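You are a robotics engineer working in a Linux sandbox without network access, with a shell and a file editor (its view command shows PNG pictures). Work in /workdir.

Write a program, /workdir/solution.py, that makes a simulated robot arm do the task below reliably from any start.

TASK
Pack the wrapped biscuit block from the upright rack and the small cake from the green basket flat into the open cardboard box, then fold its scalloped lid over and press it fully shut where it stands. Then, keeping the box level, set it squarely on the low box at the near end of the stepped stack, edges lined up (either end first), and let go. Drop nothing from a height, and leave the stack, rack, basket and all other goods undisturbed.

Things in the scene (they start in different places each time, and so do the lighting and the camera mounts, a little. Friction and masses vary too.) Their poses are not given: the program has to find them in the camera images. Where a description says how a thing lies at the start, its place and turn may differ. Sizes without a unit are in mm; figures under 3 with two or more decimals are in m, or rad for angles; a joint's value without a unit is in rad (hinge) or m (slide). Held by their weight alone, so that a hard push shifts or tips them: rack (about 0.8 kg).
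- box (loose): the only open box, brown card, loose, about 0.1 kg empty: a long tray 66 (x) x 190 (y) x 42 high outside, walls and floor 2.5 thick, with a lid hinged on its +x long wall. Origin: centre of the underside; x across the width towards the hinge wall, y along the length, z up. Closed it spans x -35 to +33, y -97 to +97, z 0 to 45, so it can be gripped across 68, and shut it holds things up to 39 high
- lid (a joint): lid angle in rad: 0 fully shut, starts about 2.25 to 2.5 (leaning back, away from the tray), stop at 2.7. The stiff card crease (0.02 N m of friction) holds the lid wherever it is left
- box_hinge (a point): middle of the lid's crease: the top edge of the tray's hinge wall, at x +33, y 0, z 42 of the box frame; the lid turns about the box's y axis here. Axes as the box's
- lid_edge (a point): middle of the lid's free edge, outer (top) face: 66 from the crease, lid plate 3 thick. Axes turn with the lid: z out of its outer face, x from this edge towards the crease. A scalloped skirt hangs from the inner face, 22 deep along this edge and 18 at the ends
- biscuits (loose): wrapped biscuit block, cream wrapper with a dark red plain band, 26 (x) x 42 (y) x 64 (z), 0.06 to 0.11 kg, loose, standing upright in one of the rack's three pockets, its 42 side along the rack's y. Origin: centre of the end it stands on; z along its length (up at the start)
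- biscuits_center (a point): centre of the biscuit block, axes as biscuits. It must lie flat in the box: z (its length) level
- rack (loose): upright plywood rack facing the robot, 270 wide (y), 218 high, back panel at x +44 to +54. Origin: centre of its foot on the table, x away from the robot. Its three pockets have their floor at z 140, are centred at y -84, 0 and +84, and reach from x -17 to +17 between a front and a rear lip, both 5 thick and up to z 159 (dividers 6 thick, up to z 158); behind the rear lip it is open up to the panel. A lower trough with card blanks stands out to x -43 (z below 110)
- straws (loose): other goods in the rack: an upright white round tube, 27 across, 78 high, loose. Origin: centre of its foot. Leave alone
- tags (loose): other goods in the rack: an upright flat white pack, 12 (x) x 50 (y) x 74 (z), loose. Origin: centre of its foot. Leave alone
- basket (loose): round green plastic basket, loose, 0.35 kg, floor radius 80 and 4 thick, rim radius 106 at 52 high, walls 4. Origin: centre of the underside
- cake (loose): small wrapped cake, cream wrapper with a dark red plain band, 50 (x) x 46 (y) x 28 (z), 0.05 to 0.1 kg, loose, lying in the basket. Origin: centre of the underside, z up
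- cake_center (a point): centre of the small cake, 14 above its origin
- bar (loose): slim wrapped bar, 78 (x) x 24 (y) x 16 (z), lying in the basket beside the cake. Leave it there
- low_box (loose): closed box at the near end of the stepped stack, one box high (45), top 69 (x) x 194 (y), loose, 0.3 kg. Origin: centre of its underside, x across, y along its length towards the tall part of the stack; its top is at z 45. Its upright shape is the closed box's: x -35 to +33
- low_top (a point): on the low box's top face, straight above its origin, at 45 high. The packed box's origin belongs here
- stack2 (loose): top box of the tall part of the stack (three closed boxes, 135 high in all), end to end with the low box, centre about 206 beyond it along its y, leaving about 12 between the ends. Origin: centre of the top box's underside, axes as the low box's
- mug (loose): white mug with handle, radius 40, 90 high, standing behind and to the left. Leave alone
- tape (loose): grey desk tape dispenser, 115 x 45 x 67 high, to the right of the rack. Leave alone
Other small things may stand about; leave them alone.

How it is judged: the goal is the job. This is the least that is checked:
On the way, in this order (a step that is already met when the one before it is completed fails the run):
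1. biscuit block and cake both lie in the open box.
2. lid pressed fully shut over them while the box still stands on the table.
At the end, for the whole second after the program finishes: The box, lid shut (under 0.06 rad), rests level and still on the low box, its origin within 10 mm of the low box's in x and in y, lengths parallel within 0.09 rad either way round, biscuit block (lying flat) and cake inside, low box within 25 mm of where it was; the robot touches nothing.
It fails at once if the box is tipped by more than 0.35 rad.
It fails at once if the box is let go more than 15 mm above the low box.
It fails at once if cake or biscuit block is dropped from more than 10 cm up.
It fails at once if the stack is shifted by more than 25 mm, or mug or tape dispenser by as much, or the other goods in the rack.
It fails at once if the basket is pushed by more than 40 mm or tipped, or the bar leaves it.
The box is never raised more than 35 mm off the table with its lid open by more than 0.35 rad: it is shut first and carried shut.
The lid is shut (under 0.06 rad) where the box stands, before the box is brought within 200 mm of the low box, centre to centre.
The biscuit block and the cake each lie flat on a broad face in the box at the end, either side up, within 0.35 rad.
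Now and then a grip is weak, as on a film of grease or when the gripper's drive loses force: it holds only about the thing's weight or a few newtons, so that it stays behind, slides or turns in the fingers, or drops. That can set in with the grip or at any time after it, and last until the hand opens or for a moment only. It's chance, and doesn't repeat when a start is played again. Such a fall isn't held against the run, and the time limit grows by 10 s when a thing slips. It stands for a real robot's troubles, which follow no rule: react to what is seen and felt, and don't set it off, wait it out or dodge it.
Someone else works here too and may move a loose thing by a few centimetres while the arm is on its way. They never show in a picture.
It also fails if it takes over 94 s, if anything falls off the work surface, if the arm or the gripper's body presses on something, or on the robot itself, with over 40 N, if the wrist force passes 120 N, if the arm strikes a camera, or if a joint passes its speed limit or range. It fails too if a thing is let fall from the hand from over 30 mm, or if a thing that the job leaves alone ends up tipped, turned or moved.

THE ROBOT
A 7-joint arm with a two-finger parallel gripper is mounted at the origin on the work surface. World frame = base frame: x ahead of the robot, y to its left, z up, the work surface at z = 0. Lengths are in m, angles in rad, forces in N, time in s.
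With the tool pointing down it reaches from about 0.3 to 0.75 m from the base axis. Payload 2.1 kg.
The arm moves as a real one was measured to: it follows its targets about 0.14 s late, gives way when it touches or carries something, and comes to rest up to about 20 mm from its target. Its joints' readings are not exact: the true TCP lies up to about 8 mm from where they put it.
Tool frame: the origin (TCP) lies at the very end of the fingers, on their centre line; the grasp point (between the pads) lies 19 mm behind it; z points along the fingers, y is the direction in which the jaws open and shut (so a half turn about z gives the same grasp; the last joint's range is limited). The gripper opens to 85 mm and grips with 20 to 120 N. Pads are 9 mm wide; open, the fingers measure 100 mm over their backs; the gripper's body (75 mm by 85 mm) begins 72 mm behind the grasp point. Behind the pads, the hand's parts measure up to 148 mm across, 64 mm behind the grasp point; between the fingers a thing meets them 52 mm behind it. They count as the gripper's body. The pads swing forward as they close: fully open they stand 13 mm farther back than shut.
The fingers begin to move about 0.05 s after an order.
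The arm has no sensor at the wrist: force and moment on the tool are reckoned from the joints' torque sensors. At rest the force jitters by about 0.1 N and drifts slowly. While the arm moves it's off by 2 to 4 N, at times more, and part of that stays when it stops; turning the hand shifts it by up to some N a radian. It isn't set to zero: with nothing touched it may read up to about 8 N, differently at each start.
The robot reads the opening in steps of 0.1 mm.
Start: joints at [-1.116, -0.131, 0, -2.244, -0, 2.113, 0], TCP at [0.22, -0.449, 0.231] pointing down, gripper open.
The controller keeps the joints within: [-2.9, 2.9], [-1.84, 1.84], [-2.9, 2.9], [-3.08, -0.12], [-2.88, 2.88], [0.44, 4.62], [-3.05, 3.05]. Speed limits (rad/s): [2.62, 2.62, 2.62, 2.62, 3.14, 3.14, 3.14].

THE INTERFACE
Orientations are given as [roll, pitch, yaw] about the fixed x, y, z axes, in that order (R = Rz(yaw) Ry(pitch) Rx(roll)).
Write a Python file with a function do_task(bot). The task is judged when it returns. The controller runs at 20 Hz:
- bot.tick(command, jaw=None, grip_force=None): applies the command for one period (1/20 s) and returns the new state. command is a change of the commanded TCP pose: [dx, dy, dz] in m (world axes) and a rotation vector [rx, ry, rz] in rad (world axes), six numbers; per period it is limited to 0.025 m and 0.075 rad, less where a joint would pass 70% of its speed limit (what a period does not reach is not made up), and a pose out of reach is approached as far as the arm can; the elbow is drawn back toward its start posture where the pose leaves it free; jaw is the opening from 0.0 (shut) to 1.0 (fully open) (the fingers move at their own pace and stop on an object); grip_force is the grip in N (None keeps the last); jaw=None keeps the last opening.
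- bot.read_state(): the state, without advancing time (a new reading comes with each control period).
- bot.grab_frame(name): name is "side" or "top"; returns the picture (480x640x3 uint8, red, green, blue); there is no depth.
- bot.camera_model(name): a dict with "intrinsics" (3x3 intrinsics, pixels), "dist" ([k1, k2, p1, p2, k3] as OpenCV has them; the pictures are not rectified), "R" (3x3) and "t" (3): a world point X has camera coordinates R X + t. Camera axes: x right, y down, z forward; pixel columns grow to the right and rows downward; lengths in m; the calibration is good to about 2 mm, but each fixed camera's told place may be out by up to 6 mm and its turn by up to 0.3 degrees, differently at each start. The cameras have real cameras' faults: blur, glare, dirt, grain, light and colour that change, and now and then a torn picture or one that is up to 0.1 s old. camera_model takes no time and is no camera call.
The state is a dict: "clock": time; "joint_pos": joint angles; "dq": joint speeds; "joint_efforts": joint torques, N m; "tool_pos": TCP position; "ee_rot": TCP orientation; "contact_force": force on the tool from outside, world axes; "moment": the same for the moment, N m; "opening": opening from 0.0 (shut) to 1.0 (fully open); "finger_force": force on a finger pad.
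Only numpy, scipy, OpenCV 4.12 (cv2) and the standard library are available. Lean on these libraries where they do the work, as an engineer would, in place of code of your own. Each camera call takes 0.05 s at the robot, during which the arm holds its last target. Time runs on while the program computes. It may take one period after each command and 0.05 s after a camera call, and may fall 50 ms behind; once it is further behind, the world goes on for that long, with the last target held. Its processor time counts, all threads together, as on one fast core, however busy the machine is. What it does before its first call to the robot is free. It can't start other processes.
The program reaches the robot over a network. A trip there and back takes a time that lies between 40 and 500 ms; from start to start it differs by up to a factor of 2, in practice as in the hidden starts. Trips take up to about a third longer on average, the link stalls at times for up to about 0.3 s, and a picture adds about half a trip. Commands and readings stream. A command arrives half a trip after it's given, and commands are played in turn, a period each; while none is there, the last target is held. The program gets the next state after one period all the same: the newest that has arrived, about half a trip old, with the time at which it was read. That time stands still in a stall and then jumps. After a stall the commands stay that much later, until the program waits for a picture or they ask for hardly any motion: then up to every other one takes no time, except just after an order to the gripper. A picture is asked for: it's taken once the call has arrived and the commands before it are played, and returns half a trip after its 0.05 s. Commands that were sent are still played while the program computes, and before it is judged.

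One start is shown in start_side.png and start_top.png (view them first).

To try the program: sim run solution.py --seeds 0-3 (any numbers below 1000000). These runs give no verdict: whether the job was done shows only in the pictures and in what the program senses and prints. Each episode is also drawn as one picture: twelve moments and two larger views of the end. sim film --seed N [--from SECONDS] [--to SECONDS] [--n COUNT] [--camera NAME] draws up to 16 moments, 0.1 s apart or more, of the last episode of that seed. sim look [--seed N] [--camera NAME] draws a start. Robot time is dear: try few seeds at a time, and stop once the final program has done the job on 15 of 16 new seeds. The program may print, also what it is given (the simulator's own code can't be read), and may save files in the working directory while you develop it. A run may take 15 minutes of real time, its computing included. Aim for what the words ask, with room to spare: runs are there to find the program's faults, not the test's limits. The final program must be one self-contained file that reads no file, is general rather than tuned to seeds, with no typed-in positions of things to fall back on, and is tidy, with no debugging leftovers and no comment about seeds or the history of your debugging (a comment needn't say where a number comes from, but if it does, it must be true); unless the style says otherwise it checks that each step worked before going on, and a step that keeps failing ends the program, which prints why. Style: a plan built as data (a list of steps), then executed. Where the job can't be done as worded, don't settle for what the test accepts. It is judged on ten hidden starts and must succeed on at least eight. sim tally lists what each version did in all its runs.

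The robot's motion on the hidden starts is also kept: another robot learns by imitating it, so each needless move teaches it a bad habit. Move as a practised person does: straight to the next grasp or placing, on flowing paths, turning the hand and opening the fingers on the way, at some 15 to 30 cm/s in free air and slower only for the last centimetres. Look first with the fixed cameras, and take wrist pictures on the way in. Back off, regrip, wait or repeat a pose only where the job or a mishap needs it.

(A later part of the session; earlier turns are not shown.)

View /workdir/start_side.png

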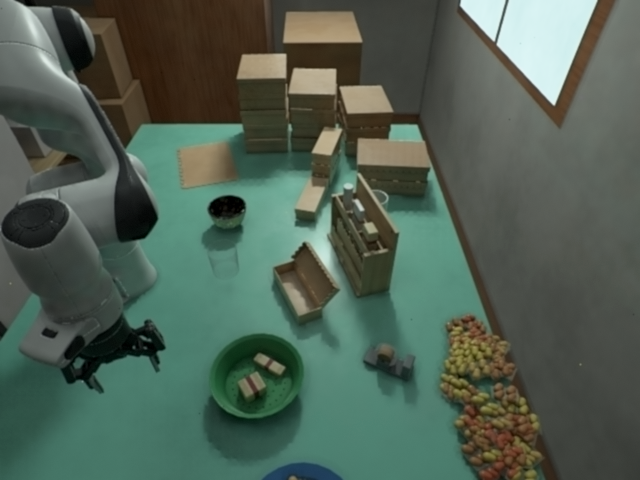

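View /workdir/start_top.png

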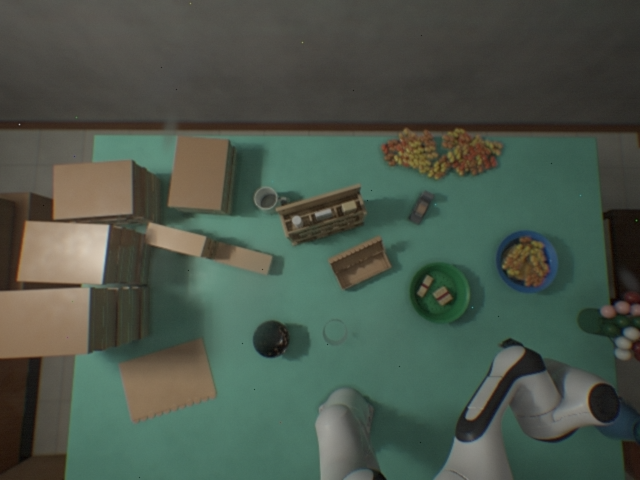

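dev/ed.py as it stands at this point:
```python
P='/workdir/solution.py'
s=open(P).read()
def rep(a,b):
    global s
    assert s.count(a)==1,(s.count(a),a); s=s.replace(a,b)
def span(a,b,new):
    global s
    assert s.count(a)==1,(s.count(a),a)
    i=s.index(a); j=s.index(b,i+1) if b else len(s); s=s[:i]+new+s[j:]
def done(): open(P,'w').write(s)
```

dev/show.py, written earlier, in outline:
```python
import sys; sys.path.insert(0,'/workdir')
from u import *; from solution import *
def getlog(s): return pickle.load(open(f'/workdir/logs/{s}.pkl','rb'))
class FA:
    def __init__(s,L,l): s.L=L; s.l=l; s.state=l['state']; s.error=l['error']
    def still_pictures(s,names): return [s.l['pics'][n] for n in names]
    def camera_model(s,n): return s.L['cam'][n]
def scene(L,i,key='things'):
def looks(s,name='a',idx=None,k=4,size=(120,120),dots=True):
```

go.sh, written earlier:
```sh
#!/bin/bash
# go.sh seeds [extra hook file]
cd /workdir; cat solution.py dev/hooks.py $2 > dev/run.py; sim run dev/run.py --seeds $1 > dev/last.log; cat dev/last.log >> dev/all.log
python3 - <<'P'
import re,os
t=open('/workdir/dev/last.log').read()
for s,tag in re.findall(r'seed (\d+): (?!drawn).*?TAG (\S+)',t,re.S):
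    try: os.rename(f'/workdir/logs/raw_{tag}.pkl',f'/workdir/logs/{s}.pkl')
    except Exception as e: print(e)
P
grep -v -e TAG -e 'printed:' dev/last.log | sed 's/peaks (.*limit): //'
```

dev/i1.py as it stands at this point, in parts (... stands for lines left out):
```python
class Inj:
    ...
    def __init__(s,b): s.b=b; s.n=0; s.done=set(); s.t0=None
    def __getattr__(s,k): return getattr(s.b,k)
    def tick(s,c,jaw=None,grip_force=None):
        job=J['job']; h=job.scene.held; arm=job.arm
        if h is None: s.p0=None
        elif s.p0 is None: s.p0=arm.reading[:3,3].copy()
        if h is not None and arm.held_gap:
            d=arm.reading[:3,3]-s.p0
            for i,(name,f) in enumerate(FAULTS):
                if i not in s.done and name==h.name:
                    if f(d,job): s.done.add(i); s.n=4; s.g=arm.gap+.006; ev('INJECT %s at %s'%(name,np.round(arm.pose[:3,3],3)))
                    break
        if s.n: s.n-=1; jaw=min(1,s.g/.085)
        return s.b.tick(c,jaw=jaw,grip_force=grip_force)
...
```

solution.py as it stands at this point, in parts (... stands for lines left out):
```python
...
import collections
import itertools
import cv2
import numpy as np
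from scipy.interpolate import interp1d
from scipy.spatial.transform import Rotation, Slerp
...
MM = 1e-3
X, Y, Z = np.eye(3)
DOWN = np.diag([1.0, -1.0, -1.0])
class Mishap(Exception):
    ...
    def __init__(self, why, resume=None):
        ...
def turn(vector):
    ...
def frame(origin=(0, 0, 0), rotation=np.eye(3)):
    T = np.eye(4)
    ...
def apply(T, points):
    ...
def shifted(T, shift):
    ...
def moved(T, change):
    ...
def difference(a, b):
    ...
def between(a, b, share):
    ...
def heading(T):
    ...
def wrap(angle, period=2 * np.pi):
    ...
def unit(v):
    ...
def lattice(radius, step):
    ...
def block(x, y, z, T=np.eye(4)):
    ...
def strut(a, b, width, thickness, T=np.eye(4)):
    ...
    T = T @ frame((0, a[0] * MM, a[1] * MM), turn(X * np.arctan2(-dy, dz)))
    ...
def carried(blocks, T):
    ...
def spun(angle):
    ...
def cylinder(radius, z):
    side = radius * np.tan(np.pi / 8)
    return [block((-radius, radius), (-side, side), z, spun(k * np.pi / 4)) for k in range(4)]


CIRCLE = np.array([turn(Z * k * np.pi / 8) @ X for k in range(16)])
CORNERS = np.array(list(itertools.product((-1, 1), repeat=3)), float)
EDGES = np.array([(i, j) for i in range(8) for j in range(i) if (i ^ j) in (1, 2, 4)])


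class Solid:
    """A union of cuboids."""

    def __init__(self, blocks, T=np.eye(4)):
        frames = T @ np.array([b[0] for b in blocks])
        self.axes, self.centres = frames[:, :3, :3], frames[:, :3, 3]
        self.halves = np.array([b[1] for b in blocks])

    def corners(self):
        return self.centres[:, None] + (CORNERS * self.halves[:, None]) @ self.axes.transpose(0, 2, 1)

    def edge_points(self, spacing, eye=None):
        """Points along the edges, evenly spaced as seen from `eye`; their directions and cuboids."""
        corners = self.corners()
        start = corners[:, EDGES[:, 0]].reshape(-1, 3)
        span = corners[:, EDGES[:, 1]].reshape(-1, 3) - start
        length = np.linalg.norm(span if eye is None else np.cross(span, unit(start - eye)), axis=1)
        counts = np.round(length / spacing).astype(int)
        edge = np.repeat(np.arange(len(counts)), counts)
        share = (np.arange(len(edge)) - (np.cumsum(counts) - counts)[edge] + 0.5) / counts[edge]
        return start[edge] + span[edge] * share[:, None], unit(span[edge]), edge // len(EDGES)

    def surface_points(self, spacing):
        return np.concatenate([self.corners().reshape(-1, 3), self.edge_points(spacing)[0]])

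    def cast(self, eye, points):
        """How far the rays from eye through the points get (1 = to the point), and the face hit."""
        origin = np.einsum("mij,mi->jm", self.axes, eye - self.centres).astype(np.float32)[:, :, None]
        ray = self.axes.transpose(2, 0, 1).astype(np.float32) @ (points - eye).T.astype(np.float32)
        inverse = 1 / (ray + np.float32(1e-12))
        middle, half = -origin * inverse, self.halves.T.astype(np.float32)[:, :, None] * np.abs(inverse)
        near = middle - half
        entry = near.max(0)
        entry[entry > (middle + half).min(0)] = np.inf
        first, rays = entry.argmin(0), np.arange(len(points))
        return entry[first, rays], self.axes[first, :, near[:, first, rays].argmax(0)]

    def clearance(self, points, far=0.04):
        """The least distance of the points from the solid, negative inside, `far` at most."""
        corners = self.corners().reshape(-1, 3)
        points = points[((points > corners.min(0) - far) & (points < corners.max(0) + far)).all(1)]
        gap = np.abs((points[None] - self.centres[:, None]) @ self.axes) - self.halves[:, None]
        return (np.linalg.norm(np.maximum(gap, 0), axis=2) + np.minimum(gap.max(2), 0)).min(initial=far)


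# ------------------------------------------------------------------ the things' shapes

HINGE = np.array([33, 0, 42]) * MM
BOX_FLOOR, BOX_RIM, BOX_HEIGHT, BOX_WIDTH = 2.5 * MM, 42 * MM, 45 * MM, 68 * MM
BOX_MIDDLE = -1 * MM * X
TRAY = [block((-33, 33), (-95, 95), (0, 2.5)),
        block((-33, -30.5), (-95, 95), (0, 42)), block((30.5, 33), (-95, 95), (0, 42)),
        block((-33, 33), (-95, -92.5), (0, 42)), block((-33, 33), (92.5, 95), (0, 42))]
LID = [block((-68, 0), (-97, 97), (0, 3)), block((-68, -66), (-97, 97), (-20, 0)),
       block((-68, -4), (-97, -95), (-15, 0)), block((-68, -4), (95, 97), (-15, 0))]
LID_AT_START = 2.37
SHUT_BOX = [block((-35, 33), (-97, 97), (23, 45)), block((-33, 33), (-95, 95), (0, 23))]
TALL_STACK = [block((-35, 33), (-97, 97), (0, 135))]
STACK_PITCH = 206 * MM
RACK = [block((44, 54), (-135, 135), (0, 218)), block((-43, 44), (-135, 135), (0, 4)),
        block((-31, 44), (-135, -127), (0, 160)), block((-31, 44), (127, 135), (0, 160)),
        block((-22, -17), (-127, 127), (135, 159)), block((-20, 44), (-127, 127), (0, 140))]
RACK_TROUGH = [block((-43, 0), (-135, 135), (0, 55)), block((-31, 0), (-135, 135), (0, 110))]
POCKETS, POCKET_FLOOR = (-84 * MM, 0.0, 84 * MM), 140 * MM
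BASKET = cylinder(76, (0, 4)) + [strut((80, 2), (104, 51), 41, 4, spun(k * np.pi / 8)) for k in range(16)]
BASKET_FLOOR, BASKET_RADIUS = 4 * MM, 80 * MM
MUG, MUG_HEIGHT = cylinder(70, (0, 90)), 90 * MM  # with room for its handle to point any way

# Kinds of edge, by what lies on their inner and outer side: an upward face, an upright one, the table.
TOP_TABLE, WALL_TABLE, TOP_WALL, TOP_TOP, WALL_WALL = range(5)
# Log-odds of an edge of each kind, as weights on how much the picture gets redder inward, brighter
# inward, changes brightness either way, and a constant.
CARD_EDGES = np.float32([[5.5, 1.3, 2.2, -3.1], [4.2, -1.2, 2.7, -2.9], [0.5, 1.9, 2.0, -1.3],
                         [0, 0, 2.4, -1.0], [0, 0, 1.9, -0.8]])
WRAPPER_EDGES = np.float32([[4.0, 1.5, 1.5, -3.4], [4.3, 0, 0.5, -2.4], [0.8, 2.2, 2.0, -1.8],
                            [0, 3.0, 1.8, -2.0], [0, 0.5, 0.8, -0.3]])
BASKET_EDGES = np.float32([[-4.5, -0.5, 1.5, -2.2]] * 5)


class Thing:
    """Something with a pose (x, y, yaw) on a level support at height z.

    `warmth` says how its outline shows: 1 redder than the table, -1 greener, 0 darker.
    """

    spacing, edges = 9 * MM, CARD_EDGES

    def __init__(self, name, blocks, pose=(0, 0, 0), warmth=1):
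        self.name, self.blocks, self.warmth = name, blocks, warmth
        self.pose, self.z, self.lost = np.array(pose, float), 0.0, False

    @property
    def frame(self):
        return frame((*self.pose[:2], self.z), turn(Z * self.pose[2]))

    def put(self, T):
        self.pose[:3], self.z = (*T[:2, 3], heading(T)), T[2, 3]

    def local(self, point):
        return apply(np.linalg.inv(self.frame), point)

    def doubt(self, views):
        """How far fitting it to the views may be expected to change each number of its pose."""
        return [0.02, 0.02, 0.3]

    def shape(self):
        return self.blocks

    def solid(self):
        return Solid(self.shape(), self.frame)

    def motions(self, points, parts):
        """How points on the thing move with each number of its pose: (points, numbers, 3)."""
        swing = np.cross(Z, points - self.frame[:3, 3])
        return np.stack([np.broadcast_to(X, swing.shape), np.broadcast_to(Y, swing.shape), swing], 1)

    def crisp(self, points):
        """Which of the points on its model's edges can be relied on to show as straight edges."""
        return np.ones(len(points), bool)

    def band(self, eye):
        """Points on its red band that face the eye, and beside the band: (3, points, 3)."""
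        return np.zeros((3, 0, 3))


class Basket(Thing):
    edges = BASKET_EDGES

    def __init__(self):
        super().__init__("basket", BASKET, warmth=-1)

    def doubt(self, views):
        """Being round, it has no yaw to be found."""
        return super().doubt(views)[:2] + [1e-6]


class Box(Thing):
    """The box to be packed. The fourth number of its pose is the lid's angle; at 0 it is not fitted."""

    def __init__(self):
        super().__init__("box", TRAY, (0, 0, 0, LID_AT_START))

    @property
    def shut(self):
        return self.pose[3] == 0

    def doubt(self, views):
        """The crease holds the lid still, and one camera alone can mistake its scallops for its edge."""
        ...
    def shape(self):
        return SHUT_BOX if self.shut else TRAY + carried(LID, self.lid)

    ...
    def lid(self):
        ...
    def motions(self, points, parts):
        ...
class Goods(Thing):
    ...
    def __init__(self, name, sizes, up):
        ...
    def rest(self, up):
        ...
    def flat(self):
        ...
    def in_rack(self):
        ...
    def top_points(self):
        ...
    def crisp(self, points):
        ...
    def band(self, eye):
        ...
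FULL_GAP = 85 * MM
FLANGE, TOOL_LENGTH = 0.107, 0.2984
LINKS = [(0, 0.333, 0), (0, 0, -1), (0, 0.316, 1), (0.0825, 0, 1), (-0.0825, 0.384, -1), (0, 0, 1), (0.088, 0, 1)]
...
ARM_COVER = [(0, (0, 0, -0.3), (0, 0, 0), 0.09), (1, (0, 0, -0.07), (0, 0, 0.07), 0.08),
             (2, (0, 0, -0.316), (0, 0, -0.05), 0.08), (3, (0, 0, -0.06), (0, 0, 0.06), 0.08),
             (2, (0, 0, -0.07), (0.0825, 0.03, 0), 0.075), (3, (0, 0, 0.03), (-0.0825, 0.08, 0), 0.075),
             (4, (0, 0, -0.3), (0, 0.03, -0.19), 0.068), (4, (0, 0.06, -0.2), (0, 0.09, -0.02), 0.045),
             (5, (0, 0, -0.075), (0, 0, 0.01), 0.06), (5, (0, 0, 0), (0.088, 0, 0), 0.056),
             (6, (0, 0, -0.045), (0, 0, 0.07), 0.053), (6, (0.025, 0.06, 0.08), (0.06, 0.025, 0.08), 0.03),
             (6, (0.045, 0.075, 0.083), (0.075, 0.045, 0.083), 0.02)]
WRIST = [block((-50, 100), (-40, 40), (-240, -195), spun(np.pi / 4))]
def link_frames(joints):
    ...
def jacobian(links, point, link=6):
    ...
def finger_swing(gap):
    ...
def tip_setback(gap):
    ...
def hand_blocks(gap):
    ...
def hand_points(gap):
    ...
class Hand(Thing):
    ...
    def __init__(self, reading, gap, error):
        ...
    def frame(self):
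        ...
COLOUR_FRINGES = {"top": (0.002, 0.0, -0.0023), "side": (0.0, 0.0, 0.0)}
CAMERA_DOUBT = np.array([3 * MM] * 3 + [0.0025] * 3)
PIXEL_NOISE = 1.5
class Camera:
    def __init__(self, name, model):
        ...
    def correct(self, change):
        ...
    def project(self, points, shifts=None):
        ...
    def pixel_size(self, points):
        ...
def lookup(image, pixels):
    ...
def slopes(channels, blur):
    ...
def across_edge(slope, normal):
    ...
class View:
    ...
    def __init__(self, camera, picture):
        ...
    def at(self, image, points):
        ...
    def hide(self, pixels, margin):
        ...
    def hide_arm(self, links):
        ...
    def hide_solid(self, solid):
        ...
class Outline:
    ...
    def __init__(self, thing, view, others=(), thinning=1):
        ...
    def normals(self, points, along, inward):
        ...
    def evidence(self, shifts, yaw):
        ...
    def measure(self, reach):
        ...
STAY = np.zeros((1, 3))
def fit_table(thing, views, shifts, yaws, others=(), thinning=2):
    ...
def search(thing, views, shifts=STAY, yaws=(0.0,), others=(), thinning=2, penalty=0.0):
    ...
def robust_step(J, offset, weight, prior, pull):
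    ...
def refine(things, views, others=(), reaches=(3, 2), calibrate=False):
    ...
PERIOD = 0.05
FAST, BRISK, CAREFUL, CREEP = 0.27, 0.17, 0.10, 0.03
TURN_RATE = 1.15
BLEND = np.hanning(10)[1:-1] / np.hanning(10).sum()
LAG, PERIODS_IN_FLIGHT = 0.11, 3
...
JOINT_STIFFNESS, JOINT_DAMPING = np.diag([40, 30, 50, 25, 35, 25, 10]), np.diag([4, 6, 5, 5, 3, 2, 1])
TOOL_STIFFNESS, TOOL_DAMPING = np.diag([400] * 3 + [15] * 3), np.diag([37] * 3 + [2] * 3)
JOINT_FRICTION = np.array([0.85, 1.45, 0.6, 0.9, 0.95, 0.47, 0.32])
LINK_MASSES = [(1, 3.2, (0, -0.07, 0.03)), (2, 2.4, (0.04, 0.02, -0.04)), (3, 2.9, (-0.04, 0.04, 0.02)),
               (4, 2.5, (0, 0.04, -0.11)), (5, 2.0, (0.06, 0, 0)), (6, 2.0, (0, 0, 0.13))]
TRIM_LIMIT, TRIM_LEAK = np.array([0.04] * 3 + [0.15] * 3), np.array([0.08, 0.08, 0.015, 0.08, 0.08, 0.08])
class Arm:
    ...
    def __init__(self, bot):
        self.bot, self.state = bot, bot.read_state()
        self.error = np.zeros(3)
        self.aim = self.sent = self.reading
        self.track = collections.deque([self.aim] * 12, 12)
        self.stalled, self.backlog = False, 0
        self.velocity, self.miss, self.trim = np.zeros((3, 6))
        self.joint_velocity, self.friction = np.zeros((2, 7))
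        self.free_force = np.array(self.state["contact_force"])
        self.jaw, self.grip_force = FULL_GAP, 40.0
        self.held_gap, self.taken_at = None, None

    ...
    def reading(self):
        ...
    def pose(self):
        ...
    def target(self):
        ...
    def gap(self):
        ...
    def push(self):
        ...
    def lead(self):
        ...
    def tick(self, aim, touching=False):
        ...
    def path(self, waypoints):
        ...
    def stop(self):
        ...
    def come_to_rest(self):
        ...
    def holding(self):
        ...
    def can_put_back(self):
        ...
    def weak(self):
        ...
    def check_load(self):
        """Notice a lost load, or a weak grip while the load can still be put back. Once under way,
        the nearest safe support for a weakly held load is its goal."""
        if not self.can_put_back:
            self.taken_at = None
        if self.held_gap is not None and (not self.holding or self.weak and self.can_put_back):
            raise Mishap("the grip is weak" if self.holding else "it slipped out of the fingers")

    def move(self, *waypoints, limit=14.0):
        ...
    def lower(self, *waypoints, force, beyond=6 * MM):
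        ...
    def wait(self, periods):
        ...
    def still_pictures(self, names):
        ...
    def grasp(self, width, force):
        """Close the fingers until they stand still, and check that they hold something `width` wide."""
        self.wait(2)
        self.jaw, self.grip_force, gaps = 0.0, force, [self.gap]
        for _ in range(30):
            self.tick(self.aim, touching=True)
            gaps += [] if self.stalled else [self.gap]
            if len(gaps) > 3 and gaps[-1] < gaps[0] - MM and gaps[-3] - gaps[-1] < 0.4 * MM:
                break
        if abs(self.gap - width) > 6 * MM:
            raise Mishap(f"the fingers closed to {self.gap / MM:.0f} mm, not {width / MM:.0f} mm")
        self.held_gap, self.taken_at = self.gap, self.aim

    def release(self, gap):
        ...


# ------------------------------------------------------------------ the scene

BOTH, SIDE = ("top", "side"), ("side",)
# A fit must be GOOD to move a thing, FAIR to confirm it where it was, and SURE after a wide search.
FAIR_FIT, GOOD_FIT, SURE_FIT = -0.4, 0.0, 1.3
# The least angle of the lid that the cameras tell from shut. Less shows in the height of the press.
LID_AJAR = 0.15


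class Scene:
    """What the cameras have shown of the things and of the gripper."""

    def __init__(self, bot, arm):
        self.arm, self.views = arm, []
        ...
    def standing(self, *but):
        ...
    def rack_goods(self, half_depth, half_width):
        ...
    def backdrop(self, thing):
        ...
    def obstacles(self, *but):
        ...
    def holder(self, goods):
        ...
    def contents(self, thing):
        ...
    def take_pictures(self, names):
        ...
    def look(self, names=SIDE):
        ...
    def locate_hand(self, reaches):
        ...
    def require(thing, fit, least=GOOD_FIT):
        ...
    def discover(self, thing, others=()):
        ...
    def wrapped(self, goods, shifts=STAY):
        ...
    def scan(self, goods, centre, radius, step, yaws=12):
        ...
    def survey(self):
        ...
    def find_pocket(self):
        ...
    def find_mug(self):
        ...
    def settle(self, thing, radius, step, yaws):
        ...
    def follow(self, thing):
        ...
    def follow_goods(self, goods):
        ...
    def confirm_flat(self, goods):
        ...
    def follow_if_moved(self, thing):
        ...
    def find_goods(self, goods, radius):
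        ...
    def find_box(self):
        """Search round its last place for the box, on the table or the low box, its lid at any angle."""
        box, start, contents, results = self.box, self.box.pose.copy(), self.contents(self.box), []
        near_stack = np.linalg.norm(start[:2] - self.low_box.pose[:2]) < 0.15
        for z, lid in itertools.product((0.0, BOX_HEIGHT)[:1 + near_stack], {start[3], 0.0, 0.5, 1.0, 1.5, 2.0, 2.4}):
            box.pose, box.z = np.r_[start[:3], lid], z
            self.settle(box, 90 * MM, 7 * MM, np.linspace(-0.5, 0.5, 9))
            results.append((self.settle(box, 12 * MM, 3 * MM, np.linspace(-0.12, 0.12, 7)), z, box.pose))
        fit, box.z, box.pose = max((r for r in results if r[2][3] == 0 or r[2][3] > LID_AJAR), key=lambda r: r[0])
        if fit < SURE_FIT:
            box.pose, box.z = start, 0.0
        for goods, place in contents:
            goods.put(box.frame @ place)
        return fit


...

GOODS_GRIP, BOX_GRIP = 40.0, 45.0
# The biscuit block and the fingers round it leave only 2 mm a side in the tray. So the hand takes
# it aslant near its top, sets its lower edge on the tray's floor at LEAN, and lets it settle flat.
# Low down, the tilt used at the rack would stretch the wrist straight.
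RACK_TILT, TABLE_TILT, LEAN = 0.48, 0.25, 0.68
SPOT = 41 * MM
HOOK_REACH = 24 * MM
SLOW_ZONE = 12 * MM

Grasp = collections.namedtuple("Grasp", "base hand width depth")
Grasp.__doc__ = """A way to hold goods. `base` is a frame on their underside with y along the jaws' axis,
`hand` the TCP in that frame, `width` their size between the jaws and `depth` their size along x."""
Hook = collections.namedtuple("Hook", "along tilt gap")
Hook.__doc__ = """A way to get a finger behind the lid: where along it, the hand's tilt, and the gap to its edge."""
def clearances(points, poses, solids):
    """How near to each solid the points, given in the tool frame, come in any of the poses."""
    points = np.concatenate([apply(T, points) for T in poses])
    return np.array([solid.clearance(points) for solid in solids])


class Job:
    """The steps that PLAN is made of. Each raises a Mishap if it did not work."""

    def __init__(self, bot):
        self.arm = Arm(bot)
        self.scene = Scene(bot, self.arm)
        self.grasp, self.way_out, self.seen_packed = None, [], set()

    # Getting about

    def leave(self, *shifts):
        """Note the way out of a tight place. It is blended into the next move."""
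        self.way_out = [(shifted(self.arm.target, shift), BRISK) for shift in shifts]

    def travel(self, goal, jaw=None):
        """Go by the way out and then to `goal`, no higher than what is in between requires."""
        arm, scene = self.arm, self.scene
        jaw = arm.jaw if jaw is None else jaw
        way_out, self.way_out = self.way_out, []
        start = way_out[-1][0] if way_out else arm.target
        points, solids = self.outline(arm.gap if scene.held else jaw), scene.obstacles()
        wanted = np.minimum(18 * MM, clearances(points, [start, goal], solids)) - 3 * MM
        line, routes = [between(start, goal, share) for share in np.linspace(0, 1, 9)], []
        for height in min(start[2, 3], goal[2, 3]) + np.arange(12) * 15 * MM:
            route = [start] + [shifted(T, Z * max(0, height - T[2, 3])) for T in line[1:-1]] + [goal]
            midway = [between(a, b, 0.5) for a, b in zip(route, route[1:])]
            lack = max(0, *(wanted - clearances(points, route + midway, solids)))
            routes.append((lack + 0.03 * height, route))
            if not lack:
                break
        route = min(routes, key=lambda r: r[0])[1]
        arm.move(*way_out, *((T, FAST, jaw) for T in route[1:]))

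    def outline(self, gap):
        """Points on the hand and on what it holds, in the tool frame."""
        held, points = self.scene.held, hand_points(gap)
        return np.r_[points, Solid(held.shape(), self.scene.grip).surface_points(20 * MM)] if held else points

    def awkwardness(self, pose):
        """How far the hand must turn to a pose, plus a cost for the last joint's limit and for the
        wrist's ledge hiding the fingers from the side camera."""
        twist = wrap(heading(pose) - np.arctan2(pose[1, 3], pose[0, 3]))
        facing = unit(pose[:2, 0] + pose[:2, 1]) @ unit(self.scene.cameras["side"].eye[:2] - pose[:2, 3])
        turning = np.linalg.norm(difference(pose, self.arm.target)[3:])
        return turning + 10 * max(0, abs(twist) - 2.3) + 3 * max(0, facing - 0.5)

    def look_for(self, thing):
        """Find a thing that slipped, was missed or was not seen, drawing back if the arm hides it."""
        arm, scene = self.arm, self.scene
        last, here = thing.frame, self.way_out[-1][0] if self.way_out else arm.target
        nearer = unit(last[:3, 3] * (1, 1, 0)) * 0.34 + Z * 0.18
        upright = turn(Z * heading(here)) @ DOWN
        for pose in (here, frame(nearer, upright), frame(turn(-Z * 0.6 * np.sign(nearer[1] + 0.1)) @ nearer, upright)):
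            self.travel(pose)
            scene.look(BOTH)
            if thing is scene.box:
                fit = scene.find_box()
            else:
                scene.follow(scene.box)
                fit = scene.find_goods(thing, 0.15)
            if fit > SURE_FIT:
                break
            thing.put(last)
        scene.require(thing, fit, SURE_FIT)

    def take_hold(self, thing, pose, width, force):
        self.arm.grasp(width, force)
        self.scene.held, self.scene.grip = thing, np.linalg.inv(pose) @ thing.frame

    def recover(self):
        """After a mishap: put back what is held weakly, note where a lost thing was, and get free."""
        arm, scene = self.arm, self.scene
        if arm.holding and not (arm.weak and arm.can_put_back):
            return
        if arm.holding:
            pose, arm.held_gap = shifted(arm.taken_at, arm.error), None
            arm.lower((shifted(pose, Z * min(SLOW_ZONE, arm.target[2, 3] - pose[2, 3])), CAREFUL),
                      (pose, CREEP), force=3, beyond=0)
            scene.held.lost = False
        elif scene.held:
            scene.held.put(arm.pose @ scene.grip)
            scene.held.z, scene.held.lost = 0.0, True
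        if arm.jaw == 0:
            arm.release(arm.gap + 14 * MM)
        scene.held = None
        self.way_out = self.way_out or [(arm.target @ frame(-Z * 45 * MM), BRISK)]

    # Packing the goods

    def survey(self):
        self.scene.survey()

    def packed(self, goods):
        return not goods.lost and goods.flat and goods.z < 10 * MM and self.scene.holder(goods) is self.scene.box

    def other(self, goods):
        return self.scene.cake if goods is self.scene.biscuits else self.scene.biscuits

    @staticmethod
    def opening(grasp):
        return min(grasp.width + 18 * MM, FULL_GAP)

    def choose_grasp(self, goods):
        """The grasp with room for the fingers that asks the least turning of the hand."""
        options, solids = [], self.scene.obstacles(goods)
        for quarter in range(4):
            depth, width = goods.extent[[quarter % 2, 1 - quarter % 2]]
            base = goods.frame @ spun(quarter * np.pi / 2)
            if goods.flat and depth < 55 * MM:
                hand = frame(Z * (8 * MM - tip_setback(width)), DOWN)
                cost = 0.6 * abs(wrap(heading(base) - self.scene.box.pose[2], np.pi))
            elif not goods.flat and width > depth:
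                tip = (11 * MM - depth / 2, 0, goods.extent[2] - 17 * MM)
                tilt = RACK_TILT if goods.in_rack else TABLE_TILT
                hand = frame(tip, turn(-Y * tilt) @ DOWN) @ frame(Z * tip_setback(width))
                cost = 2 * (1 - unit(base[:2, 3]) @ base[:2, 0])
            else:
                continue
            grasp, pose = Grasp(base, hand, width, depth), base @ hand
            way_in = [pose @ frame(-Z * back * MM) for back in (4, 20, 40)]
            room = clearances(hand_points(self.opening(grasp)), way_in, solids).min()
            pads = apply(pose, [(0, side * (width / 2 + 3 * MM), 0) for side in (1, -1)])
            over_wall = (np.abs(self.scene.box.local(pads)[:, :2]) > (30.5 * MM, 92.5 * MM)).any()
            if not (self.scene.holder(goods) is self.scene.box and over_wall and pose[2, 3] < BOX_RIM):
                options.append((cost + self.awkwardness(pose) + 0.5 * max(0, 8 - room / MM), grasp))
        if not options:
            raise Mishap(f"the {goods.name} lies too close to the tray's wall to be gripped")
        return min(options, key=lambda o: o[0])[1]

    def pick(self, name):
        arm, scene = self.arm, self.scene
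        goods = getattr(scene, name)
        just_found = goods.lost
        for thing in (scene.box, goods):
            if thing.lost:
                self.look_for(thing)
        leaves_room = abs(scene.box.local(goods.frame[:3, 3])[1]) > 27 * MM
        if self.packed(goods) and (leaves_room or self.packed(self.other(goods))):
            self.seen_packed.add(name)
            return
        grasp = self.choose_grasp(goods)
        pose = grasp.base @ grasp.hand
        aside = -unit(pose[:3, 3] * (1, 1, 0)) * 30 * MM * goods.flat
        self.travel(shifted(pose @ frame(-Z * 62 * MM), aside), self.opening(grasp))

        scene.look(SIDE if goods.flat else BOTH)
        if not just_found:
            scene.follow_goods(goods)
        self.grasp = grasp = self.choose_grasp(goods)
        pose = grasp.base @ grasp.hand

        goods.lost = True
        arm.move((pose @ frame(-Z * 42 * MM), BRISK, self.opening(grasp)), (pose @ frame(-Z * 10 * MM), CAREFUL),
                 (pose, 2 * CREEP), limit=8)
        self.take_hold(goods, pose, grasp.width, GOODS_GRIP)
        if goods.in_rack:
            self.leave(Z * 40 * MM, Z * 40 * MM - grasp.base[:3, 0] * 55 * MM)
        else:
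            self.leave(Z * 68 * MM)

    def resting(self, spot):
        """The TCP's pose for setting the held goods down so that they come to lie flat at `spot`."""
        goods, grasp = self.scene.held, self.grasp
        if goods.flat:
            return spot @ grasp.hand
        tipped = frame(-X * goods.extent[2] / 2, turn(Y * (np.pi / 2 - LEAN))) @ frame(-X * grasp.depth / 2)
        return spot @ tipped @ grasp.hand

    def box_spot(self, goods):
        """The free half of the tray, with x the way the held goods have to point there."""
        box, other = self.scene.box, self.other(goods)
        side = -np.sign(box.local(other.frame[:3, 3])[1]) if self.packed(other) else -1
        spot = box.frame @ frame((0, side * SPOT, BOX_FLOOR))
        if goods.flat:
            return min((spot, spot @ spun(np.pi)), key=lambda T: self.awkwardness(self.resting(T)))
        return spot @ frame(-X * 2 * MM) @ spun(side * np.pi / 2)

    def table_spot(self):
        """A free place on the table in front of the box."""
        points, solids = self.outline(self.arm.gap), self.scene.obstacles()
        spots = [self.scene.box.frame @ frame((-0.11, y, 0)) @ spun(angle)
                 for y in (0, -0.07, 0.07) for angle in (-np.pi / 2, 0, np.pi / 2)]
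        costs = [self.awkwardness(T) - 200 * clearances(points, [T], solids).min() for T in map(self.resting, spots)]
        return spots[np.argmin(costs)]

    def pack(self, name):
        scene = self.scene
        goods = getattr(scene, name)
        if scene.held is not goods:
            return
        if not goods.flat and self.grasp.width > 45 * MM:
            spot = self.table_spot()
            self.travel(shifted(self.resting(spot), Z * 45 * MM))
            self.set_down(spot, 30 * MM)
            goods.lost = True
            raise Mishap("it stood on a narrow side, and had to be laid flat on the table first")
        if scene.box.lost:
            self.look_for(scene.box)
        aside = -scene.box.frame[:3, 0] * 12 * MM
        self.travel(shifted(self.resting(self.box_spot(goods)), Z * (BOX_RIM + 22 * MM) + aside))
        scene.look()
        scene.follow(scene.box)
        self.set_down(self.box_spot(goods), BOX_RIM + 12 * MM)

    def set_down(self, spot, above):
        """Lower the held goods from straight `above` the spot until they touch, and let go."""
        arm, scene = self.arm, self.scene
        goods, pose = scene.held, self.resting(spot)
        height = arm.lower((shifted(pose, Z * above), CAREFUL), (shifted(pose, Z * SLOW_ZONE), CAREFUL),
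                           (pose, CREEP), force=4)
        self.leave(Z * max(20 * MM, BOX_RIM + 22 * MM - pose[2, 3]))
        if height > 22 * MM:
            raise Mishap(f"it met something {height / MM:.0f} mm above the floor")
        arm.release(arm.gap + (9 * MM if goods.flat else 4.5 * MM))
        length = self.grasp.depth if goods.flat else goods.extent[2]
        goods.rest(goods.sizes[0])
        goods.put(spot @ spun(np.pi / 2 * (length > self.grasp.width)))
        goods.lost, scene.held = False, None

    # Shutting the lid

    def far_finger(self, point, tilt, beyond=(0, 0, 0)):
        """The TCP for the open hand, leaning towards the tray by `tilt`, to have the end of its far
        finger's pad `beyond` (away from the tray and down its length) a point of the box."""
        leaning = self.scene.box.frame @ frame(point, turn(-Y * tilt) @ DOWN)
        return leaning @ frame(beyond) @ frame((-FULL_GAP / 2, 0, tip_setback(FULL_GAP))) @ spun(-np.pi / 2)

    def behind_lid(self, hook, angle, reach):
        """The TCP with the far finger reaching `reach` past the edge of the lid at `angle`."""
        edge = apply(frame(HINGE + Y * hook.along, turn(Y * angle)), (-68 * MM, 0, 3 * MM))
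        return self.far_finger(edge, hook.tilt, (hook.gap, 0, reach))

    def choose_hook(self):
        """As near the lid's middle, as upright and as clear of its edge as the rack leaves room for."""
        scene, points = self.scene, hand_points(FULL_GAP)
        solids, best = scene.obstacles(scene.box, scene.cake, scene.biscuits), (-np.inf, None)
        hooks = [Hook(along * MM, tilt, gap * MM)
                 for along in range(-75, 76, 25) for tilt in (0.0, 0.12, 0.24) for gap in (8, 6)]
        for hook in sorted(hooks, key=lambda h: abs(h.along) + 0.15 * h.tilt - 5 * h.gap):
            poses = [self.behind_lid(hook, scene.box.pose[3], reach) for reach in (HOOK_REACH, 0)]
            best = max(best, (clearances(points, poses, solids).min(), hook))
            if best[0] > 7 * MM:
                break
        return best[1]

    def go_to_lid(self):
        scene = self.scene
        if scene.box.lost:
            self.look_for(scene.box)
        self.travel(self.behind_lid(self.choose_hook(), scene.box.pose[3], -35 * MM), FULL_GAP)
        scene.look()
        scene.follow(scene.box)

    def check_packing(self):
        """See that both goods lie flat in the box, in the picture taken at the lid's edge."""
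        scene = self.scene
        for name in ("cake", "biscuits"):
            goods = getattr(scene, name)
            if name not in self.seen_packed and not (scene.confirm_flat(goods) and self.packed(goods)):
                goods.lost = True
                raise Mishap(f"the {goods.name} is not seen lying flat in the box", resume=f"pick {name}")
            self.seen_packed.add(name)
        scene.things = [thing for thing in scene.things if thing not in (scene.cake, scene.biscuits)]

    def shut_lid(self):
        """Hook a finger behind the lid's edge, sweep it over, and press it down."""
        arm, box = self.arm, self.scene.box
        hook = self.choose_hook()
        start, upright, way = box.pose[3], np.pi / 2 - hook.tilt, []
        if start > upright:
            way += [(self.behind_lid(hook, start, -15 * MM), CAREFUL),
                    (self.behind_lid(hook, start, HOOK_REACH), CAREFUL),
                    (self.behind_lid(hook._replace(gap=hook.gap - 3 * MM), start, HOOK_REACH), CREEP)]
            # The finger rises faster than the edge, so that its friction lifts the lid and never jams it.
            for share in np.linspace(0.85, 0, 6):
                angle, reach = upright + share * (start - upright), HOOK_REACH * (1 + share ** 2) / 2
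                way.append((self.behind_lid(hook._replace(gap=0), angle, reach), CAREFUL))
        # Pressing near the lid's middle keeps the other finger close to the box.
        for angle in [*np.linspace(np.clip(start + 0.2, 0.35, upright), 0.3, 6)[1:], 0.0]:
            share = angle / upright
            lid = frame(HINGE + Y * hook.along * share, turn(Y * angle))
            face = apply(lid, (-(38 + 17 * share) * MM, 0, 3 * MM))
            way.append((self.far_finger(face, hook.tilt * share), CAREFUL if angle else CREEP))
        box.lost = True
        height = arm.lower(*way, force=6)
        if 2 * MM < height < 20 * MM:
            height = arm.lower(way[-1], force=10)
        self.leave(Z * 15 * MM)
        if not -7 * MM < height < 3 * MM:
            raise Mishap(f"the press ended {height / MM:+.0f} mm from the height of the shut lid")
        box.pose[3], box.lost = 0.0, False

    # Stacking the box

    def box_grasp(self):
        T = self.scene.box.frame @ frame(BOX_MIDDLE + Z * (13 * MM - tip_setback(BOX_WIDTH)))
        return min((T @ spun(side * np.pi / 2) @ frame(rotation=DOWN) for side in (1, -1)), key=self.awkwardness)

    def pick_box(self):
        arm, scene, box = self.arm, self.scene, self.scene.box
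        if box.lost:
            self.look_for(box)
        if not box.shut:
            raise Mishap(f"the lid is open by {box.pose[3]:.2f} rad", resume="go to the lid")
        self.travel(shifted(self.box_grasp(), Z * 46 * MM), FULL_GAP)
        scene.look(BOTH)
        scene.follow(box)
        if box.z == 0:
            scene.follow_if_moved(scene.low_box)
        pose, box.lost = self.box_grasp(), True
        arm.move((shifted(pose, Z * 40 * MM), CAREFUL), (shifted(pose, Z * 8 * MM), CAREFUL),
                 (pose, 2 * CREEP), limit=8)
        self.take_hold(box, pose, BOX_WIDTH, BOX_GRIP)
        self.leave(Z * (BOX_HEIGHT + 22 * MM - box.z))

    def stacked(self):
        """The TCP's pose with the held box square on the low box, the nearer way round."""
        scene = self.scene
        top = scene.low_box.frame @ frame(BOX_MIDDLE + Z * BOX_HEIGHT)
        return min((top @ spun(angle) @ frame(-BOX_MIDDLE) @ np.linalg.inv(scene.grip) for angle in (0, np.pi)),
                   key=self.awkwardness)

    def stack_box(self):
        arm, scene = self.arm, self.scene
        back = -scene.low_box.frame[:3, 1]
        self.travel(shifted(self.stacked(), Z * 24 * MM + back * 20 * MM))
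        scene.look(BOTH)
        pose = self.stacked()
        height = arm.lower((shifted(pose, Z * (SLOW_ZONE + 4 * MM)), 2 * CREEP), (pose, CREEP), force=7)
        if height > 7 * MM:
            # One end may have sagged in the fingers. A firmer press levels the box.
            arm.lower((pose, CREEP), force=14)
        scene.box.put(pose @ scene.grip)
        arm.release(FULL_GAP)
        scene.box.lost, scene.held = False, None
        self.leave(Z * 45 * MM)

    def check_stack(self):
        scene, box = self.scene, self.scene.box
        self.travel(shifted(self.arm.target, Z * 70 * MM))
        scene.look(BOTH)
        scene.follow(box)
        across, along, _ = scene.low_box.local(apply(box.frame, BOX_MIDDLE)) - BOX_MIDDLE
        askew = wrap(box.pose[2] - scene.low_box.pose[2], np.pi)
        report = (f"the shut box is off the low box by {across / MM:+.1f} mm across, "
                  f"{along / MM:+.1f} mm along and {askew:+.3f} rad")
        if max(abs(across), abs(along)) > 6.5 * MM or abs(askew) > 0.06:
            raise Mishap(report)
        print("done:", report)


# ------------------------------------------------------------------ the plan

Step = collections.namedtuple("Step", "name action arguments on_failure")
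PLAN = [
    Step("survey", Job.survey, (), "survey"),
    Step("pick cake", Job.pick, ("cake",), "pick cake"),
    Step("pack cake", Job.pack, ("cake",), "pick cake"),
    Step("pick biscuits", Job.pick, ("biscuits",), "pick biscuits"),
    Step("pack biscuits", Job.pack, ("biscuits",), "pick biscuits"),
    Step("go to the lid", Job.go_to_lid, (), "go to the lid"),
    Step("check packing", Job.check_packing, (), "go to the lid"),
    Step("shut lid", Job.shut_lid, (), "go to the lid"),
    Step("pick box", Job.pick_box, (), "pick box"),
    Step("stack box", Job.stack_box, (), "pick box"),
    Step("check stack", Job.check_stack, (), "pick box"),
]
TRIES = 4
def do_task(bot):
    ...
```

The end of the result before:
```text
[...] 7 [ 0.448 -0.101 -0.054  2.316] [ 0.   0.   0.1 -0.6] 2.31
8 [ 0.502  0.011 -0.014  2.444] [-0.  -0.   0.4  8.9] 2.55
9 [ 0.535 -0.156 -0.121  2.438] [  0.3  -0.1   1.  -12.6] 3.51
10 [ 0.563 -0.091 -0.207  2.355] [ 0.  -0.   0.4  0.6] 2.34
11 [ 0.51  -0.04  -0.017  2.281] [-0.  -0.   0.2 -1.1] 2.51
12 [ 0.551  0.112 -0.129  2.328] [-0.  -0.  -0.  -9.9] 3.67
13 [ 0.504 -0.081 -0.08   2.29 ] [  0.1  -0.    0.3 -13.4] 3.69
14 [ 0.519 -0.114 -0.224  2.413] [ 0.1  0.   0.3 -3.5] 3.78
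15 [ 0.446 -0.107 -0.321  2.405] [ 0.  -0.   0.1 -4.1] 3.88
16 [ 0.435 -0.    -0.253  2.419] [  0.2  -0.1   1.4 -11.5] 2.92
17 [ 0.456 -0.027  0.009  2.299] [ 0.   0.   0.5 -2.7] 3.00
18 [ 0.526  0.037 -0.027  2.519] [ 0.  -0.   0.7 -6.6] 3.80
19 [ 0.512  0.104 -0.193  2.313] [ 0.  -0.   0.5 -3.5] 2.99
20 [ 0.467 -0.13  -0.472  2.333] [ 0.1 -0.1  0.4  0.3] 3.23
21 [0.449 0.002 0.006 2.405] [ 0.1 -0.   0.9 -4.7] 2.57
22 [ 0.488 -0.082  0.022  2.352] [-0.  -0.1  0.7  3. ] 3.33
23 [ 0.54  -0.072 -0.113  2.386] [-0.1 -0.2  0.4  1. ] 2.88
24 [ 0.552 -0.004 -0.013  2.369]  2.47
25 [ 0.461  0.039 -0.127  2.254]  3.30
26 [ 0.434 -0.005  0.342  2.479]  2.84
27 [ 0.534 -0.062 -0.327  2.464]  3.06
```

```bash
cd /workdir/dev && export OMP_NUM_THREADS=1 OPENBLAS_NUM_THREADS=1 && cat > e.py <<'E'
from ed import *
span('''            results.append((self.settle(box, 12 * MM''','''        if fit < SURE_FIT:
            box.pose''','''            fit = self.settle(box, 12 * MM, 3 * MM, np.linspace(-0.12, 0.12, 7))
            # An open box has more edges than a shut one, so they are compared by their summed evidence.
            evidence = sum(Outline(box, view, self.backdrop(box)).evidence(STAY, 0.0)[0] for view in self.views)
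            if box.shut or box.pose[3] > LID_AJAR:
                results.append((evidence, fit, z, box.pose))
        _, fit, box.z, box.pose = max(results, key=lambda r: r[0])
''')
done()
E
python3 e.py; sed 's/        _, fit, box.z, box.pose = max/        print([(round(float(r[0])),round(float(r[1]),2),r[2],round(r[3][3],2)) for r in results]); _, fit, box.z, box.pose = max/' ../solution.py > /tmp/solution.py; python3 - <<'E'
import sys; sys.path.insert(0,'/tmp'); import solution
from show import *
for s,i in ((26,6),(26,7),(11,7),(26,9),(10,6),(21,6),(21,8),(10,8),(10,3),(8,3)):
    L=getlog(s); sc=scene(L,i,'before'); sc.locate_hand((2,)); print(s,i,sc.find_box(),sc.box.pose,sc.box.z)
E
```

```text
[(180, 1.45, 0.0, np.float64(0.0)), (145, 0.99, 0.0, np.float64(0.34)), (242, 0.92, 0.0, np.float64(1.98)), (143, 0.73, 0.0, np.float64(1.04)), (135, 0.68, 0.0, np.float64(1.48)), (242, 0.92, 0.0, np.float64(1.98)), (155, 0.58, 0.0, np.float64(2.28))]
26 6 0.917334643277255 [0.434 0.001 0.317 2.184] 0.0
[(147, 1.19, 0.0, np.float64(0.0)), (210, 1.69, 0.0, np.float64(0.25)), (477, 1.78, 0.0, np.float64(2.08)), (290, 1.48, 0.0, np.float64(1.02)), (273, 1.37, 0.0, np.float64(1.49)), (509, 1.93, 0.0, np.float64(1.98)), (190, 0.68, 0.0, np.float64(2.44))]
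26 7 1.9285217053962476 [ 0.415 -0.011  0.321  1.983] 0.0
[(369, 4.68, 0.0, np.float64(0.0)), (682, 3.41, 0.0, np.float64(1.46)), (175, 1.63, 0.0, np.float64(0.35)), (560, 2.9, 0.0, np.float64(0.98)), (322, 1.16, 0.0, np.float64(1.78)), (293, 1.01, 0.0, np.float64(2.25))]
11 7 3.4110858154296877 [0.506 0.101 0.144 1.462] 0.0
[(236, 1.91, 0.0, np.float64(0.0)), (92, 0.35, 0.0, np.float64(1.91)), (178, 0.93, 0.0, np.float64(0.75)), (183, 0.92, 0.0, np.float64(1.34)), (7, 0.02, 0.0, np.float64(2.38))]
26 9 1.9062753492786038 [ 0.416 -0.01   0.31   0.   ] 0.0
[(135, 1.22, 0.0, np.float64(0.0)), (153, 0.95, 0.0, np.float64(0.5)), (30, 0.14, 0.0, np.float64(2.0)), (45, 0.23, 0.0, np.float64(1.0)), (52, 0.26, 0.0, np.float64(1.5)), (-5, -0.02, 0.0, np.float64(2.4))]
10 6 0.9513748832370924 [ 0.563 -0.091 -0.2    0.   ] 0.0
[(22, 0.2, 0.0, np.float64(0.0)), (24, 0.2, 0.0, np.float64(0.5)), (8, 0.04, 0.0, np.float64(2.0)), (28, 0.19, 0.0, np.float64(1.0)), (33, 0.22, 0.0, np.float64(1.5)), (-20, -0.09, 0.0, np.float64(2.4))]
21 6 0.2183463651370379 [0.449 0.002 0.008 0.   ] 0.0
[(84, 0.86, 0.0, np.float64(0.0)), (54, 0.29, 0.0, np.float64(1.61)), (206, 1.12, 0.0, np.float64(0.51)), (103, 0.62, 0.0, np.float64(1.06)), (84, 0.34, 0.0, np.float64(1.98)), (51, 0.2, 0.0, np.float64(2.4)), (206, 2.74, 0.045, np.float64(0.0)), (188, 0.96, 0.045, np.float64(1.59)), (256, 1.51, 0.045, np.float64(0.89)), (218, 0.87, 0.045, np.float64(2.17)), (221, 0.85, 0.045, np.float64(2.33))]
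21 8 1.513166258321006 [ 0.497  0.279 -0.368  0.887] 0.045
[(89, 1.21, 0.0, np.float64(0.0)), (61, 0.4, 0.0, np.float64(1.55)), (106, 0.83, 0.0, np.float64(0.43)), (-8, -0.05, 0.0, np.float64(1.07)), (-18, -0.08, 0.0, np.float64(1.88)), (-156, -0.69, 0.0, np.float64(2.5)), (243, 2.53, 0.045, np.float64(0.0)), (190, 1.19, 0.045, np.float64(1.55)), (243, 1.95, 0.045, np.float64(0.67)), (98, 0.41, 0.045, np.float64(1.87)), (2, 0.01, 0.045, np.float64(2.38))]
10 8 1.94689697265625 [0.445 0.306 0.045 0.67 ] 0.045
[(-1, -0.01, 0.0, np.float64(0.0)), (101, 0.63, 0.0, np.float64(0.45)), (632, 2.11, 0.0, np.float64(2.35)), (65, 0.34, 0.0, np.float64(0.88)), (143, 0.69, 0.0, np.float64(1.54)), (275, 0.95, 0.0, np.float64(1.98)), (632, 2.11, 0.0, np.float64(2.35))]
10 3 2.106631266276042 [ 0.563 -0.091 -0.205  2.351] 0.0
[(3, 0.03, 0.0, np.float64(0.0)), (44, 0.38, 0.0, np.float64(0.5)), (495, 1.66, 0.0, np.float64(2.43)), (193, 1.01, 0.0, np.float64(0.79)), (227, 1.15, 0.0, np.float64(1.41)), (285, 0.99, 0.0, np.float64(2.1)), (495, 1.66, 0.0, np.float64(2.43))]
8 3 1.655989324767454 [ 0.512  0.025 -0.012  2.43 ] 0.0
```

```bash
cd /workdir/dev && export OMP_NUM_THREADS=1 OPENBLAS_NUM_THREADS=1 && cat > e.py <<'E'
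from ed import *
rep('''            # An open box has more edges than a shut one, so they are compared by their summed evidence.
''','''            # Summed evidence errs towards an open lid, which is the safe side for shutting it.
''')
rep('''            if box.shut or box.pose[3] > LID_AJAR:
                results.append((evidence, fit, z, box.pose))
''','''            results.append((evidence, fit, z, box.pose))
''')
rep('''# The least angle of the lid that the cameras tell from shut. Less shows in the height of the press.
LID_AJAR = 0.15
''','')
rep('''    @property
    def shut(self):
        return self.pose[3] == 0

''','')
rep('SHUT_BOX if self.shut else','SHUT_BOX if self.pose[3] == 0 else')
rep('''    def choose_hook(self):''','''    @property
    def sweep_start(self):
        """The lid is always swept from behind the upright, in case it is more open than it looks."""
        return max(self.scene.box.pose[3], 1.9)

    def choose_hook(self):''')
rep('self.behind_lid(hook, scene.box.pose[3], reach) for reach','self.behind_lid(hook, self.sweep_start, reach) for reach')
span('''    def go_to_lid(self):''','''    def check_packing''','''    def go_to_lid(self):
        scene = self.scene
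        just_found = scene.box.lost
        if scene.box.lost:
            self.look_for(scene.box)
        self.travel(self.behind_lid(self.choose_hook(), self.sweep_start, -35 * MM), FULL_GAP)
        scene.look()
        if not just_found:
            scene.follow(scene.box)

''')
span('''        """Hook a finger behind the lid's edge''','''    # Stacking the box''','''        """Hook a finger behind the lid's edge, sweep it over, and press it down."""
        hook, start = self.choose_hook(), self.sweep_start
        upright = np.pi / 2 - hook.tilt
        way = [(self.behind_lid(hook, start, -15 * MM), CAREFUL),
               (self.behind_lid(hook, start, HOOK_REACH), CAREFUL),
               (self.behind_lid(hook._replace(gap=hook.gap - 3 * MM), start, HOOK_REACH), CREEP)]
        # The finger rises faster than the edge, so that its friction lifts the lid and never jams it.
        for share in np.linspace(0.85, 0, 6):
            angle, reach = upright + share * (start - upright), HOOK_REACH * (1 + share ** 2) / 2
            way.append((self.behind_lid(hook._replace(gap=0), angle, reach), CAREFUL))
        for share in np.linspace(0.84, 0.2, 5):
            lid = frame(HINGE + Y * hook.along * share, turn(Y * upright * share))
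            face = apply(lid, (-PRESS_RADIUS - 17 * MM * share, 0, 3 * MM))
            way.append((self.far_finger(face, hook.tilt * share), CAREFUL))
        self.press_lid(*way)

    def on_lid(self):
        """The TCP with the far finger on the shut lid, near its middle."""
        return self.far_finger(HINGE + (-PRESS_RADIUS, 0, 3 * MM), 0.0)

    def press_lid(self, *way):
        """Come by `way` and press the lid down. The height reached shows whether it is shut."""
        arm, box = self.arm, self.scene.box
        box.lost = True
        height = arm.lower(*way, (self.on_lid(), CREEP), force=6)
        if 2 * MM < height < 20 * MM:
            height = arm.lower((self.on_lid(), CREEP), force=10)
        self.leave(Z * 15 * MM)
        if not -7 * MM < height < 3 * MM:
            raise Mishap(f"the press ended {height / MM:+.0f} mm from the height of the shut lid")
        box.pose[3], box.lost = 0.0, False

''')
rep('HOOK_REACH = 24 * MM\n','HOOK_REACH, PRESS_RADIUS = 24 * MM, 38 * MM\n')
rep('''        if box.lost:
            self.look_for(box)
        if not box.shut:
            raise Mishap(f"the lid is open by {box.pose[3]:.2f} rad", resume="go to the lid")
''','')
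rep('''        scene.box.lost, scene.held = False, None
        self.leave(Z * 45 * MM)
''','''        scene.box.lost, scene.held = False, None
        if arm.faltered:
            # Sliding in the fingers can lift the lid.
            clear = shifted(self.on_lid(), Z * 25 * MM)
            self.press_lid((shifted(arm.target, Z * (clear[2, 3] - arm.target[2, 3])), BRISK), (clear, BRISK),
                           (shifted(self.on_lid(), Z * SLOW_ZONE), CAREFUL))
        self.leave(Z * 45 * MM)
''')
rep('''        self.held_gap, self.taken_at = None, None
''','''        self.held_gap, self.taken_at, self.faltered = None, None, False
''')
rep('''        self.held_gap, self.taken_at = self.gap, self.aim
''','''        self.held_gap, self.taken_at, self.faltered = self.gap, self.aim, False
''')
rep('''        if self.held_gap is not None and (not self.holding or self.weak and self.can_put_back):
''','''        if self.held_gap is None:
            return
        self.faltered |= self.weak or abs(self.gap - self.held_gap) > 0.5 * MM
        if not self.holding or self.weak and self.can_put_back:
''')
rep('Job.pick_box, (), "pick box")','Job.pick_box, (), "go to the lid")')
rep('Job.stack_box, (), "pick box")','Job.stack_box, (), "go to the lid")')
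done()
E
python3 e.py; cat > inj2.py <<'E'

class Inj:
    """dev only: slackens the jaws for some ticks when a trigger holds"""
    def __init__(s,b): s.b=b; s.n=0; s.done=set(); s.p0=None
    def __getattr__(s,k): return getattr(s.b,k)
    def tick(s,c,jaw=None,grip_force=None):
        job=J['job']; h=job.scene.held; arm=job.arm
        if h is None: s.p0=None
        elif s.p0 is None: s.p0=arm.aim[:3,3].copy()
        if h is not None and arm.held_gap:
            d=arm.aim[:3,3]-s.p0
            for i,(name,f,n,slack) in enumerate(FAULTS):
                if i not in s.done and name==h.name:
                    if f(d,job) and not s.n: s.done.add(i); s.n=n; s.g=arm.gap+slack; ev('INJECT %s at %s'%(name,np.round(arm.pose[:3,3],3)))
                    break
        if jaw>0: s.n=0
        if s.n: s.n-=1; jaw=min(1,s.g/.085)
        return s.b.tick(c,jaw=jaw,grip_force=grip_force)
BOTWRAP=Inj
hz=lambda d:np.linalg.norm(d[:2])
E
(cat inj2.py; echo "FAULTS=[('biscuit block',lambda d,j:hz(d)>.09,2,.0019),('box',lambda d,j:d[2]>.015,200,.0017),('box',lambda d,j:hz(d)>.1,2,.0017)]") > i1.py
./go.sh 26 dev/i1.py; python3 show.py 26 | grep -v -e 'biscuit block fit -' -e 'hand err'
```

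```text
seed 26: ran (39.25 s, 0.68 s of it while the program computed)
  {'wrist_N': 14.5, 'joint_speed': 0.61}
    23.9 s, stack box: the grip is weak
    done: the shut box is off the low box by +3.7 mm across, -0.2 mm along and +0.033 rad
seed 26 drawn, picture: /workdir/pics/film_43_26.png
1 run
seed 26
  0.0 == survey
  0.3 == pick cake
  2.5   bar fit 3.64 moved [ 0.4 -0.1] [-0.014]
  2.5   cake fit 3.56 moved [0.1 0.1] [-0.002]
  4.1 grasp None gap 44.1 force 42.1 miss [ 0.9 -0.7 -0.  -4.3  0.9  3.1]
  4.1 == pack cake
  6.8   box fit 0.66 moved [2.5 0.5] [-0.018 -0.   ] lid 2.48
  8.1 lower -> 0.7 miss [-0.3  0.3  0.7  1.2  0.5  1.1] push [-6.7  1.4 13.2]
  8.3 == pick biscuits
 10.5   rack fit 1.53 moved [-0.1 -0. ] [-0.002]
 10.5   biscuit block fit 1.31 moved [ 0.3 -0.1] [-0.02]
 12.0 grasp None gap 40.0 force 42.7 miss [ 1.4 -0.4  1.  -2.7 -3.2  1.9]
 12.0 == pack biscuits
 13.0 INJECT biscuit block at [0.621 0.087 0.216]
 15.0   box fit 0.63 moved [-1.9  3.7] [ 0.004 -0.   ] lid 2.48
 16.8 lower -> -6.6 miss [ 0.9 -0.4 -6.6  3.7  0.5  0.7] push [ 0.  -0.4 -0.5]
 17.0 == go to the lid
 18.2   box fit 0.65 moved [1.3 0.5] [-0.007 -0.   ] lid 2.48
 18.2 == check packing
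 18.2   confirm cake True [ 0.44 -0.45 -0.29 -0.83  0.91] in box [ -1. -53.   2.]
 18.2   confirm biscuit block True [-1.15 -0.38 -0.78 -0.57  1.68] in box [-0. 18.  2.]
 18.2 == shut lid
 21.1 lower -> 0.2 miss [ 0.5 -0.5  0.2 -0.4  2.3  0.6] push [-6.6 -0.7 14.9]
 21.1 == pick box
 22.1   box fit 1.80 moved [ 1.3 -2.6] [-0.021  0.   ] lid 0.00
 22.1   low box fit 3.36 moved [ 0.1 -0.1] [0.]
 23.5 grasp None gap 66.8 force 50.1 miss [-0.3  0.9  0.5  0.2 -0.1  1.3]
 23.5 == stack box
 23.8 INJECT box at [ 0.436 -0.002  0.007]
 25.2 lower -> 0.7 miss [ 1.4 -0.2  0.7 -0.6  1.6  1.5] push [0.  0.  0.2]
 25.4 == go to the lid
 26.7   box fit 2.24 moved [ 2.5 -0.2] [0.004 0.   ] lid 0.00
 26.7 == check packing
 26.7 == shut lid
 29.2 lower -> -0.8 miss [ 1.  -0.4 -0.8 -0.8  1.   1.5] push [-7.3  0.  14.2]
 29.2 == pick box
 30.4   box fit 1.73 moved [ 1.2 -0.9] [-0.019  0.   ] lid 0.00
 30.4   low box fit 3.39 moved [0.1 0.1] [-0.001]
 31.8 grasp None gap 66.9 force 50.0 miss [ 1.4  0.3  1.6  1.1 -0.2  0.6]
 31.8 == stack box
 32.7 INJECT box at [0.435 0.038 0.07 ]
 34.9 lower -> 2.1 miss [-0.2 -0.7  2.1 -0.6  3.1  0.4] push [-5.6 -0.6 12.5]
 36.7 lower -> -0.0 miss [-2.  -0.4 -0.   1.4  2.4  0.8] push [-3.7 -2.1 11.3]
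 36.7 == check stack
 37.8   box fit 3.06 moved [ 3.4 -1.3] [0.033 0.   ] lid 0.00
```

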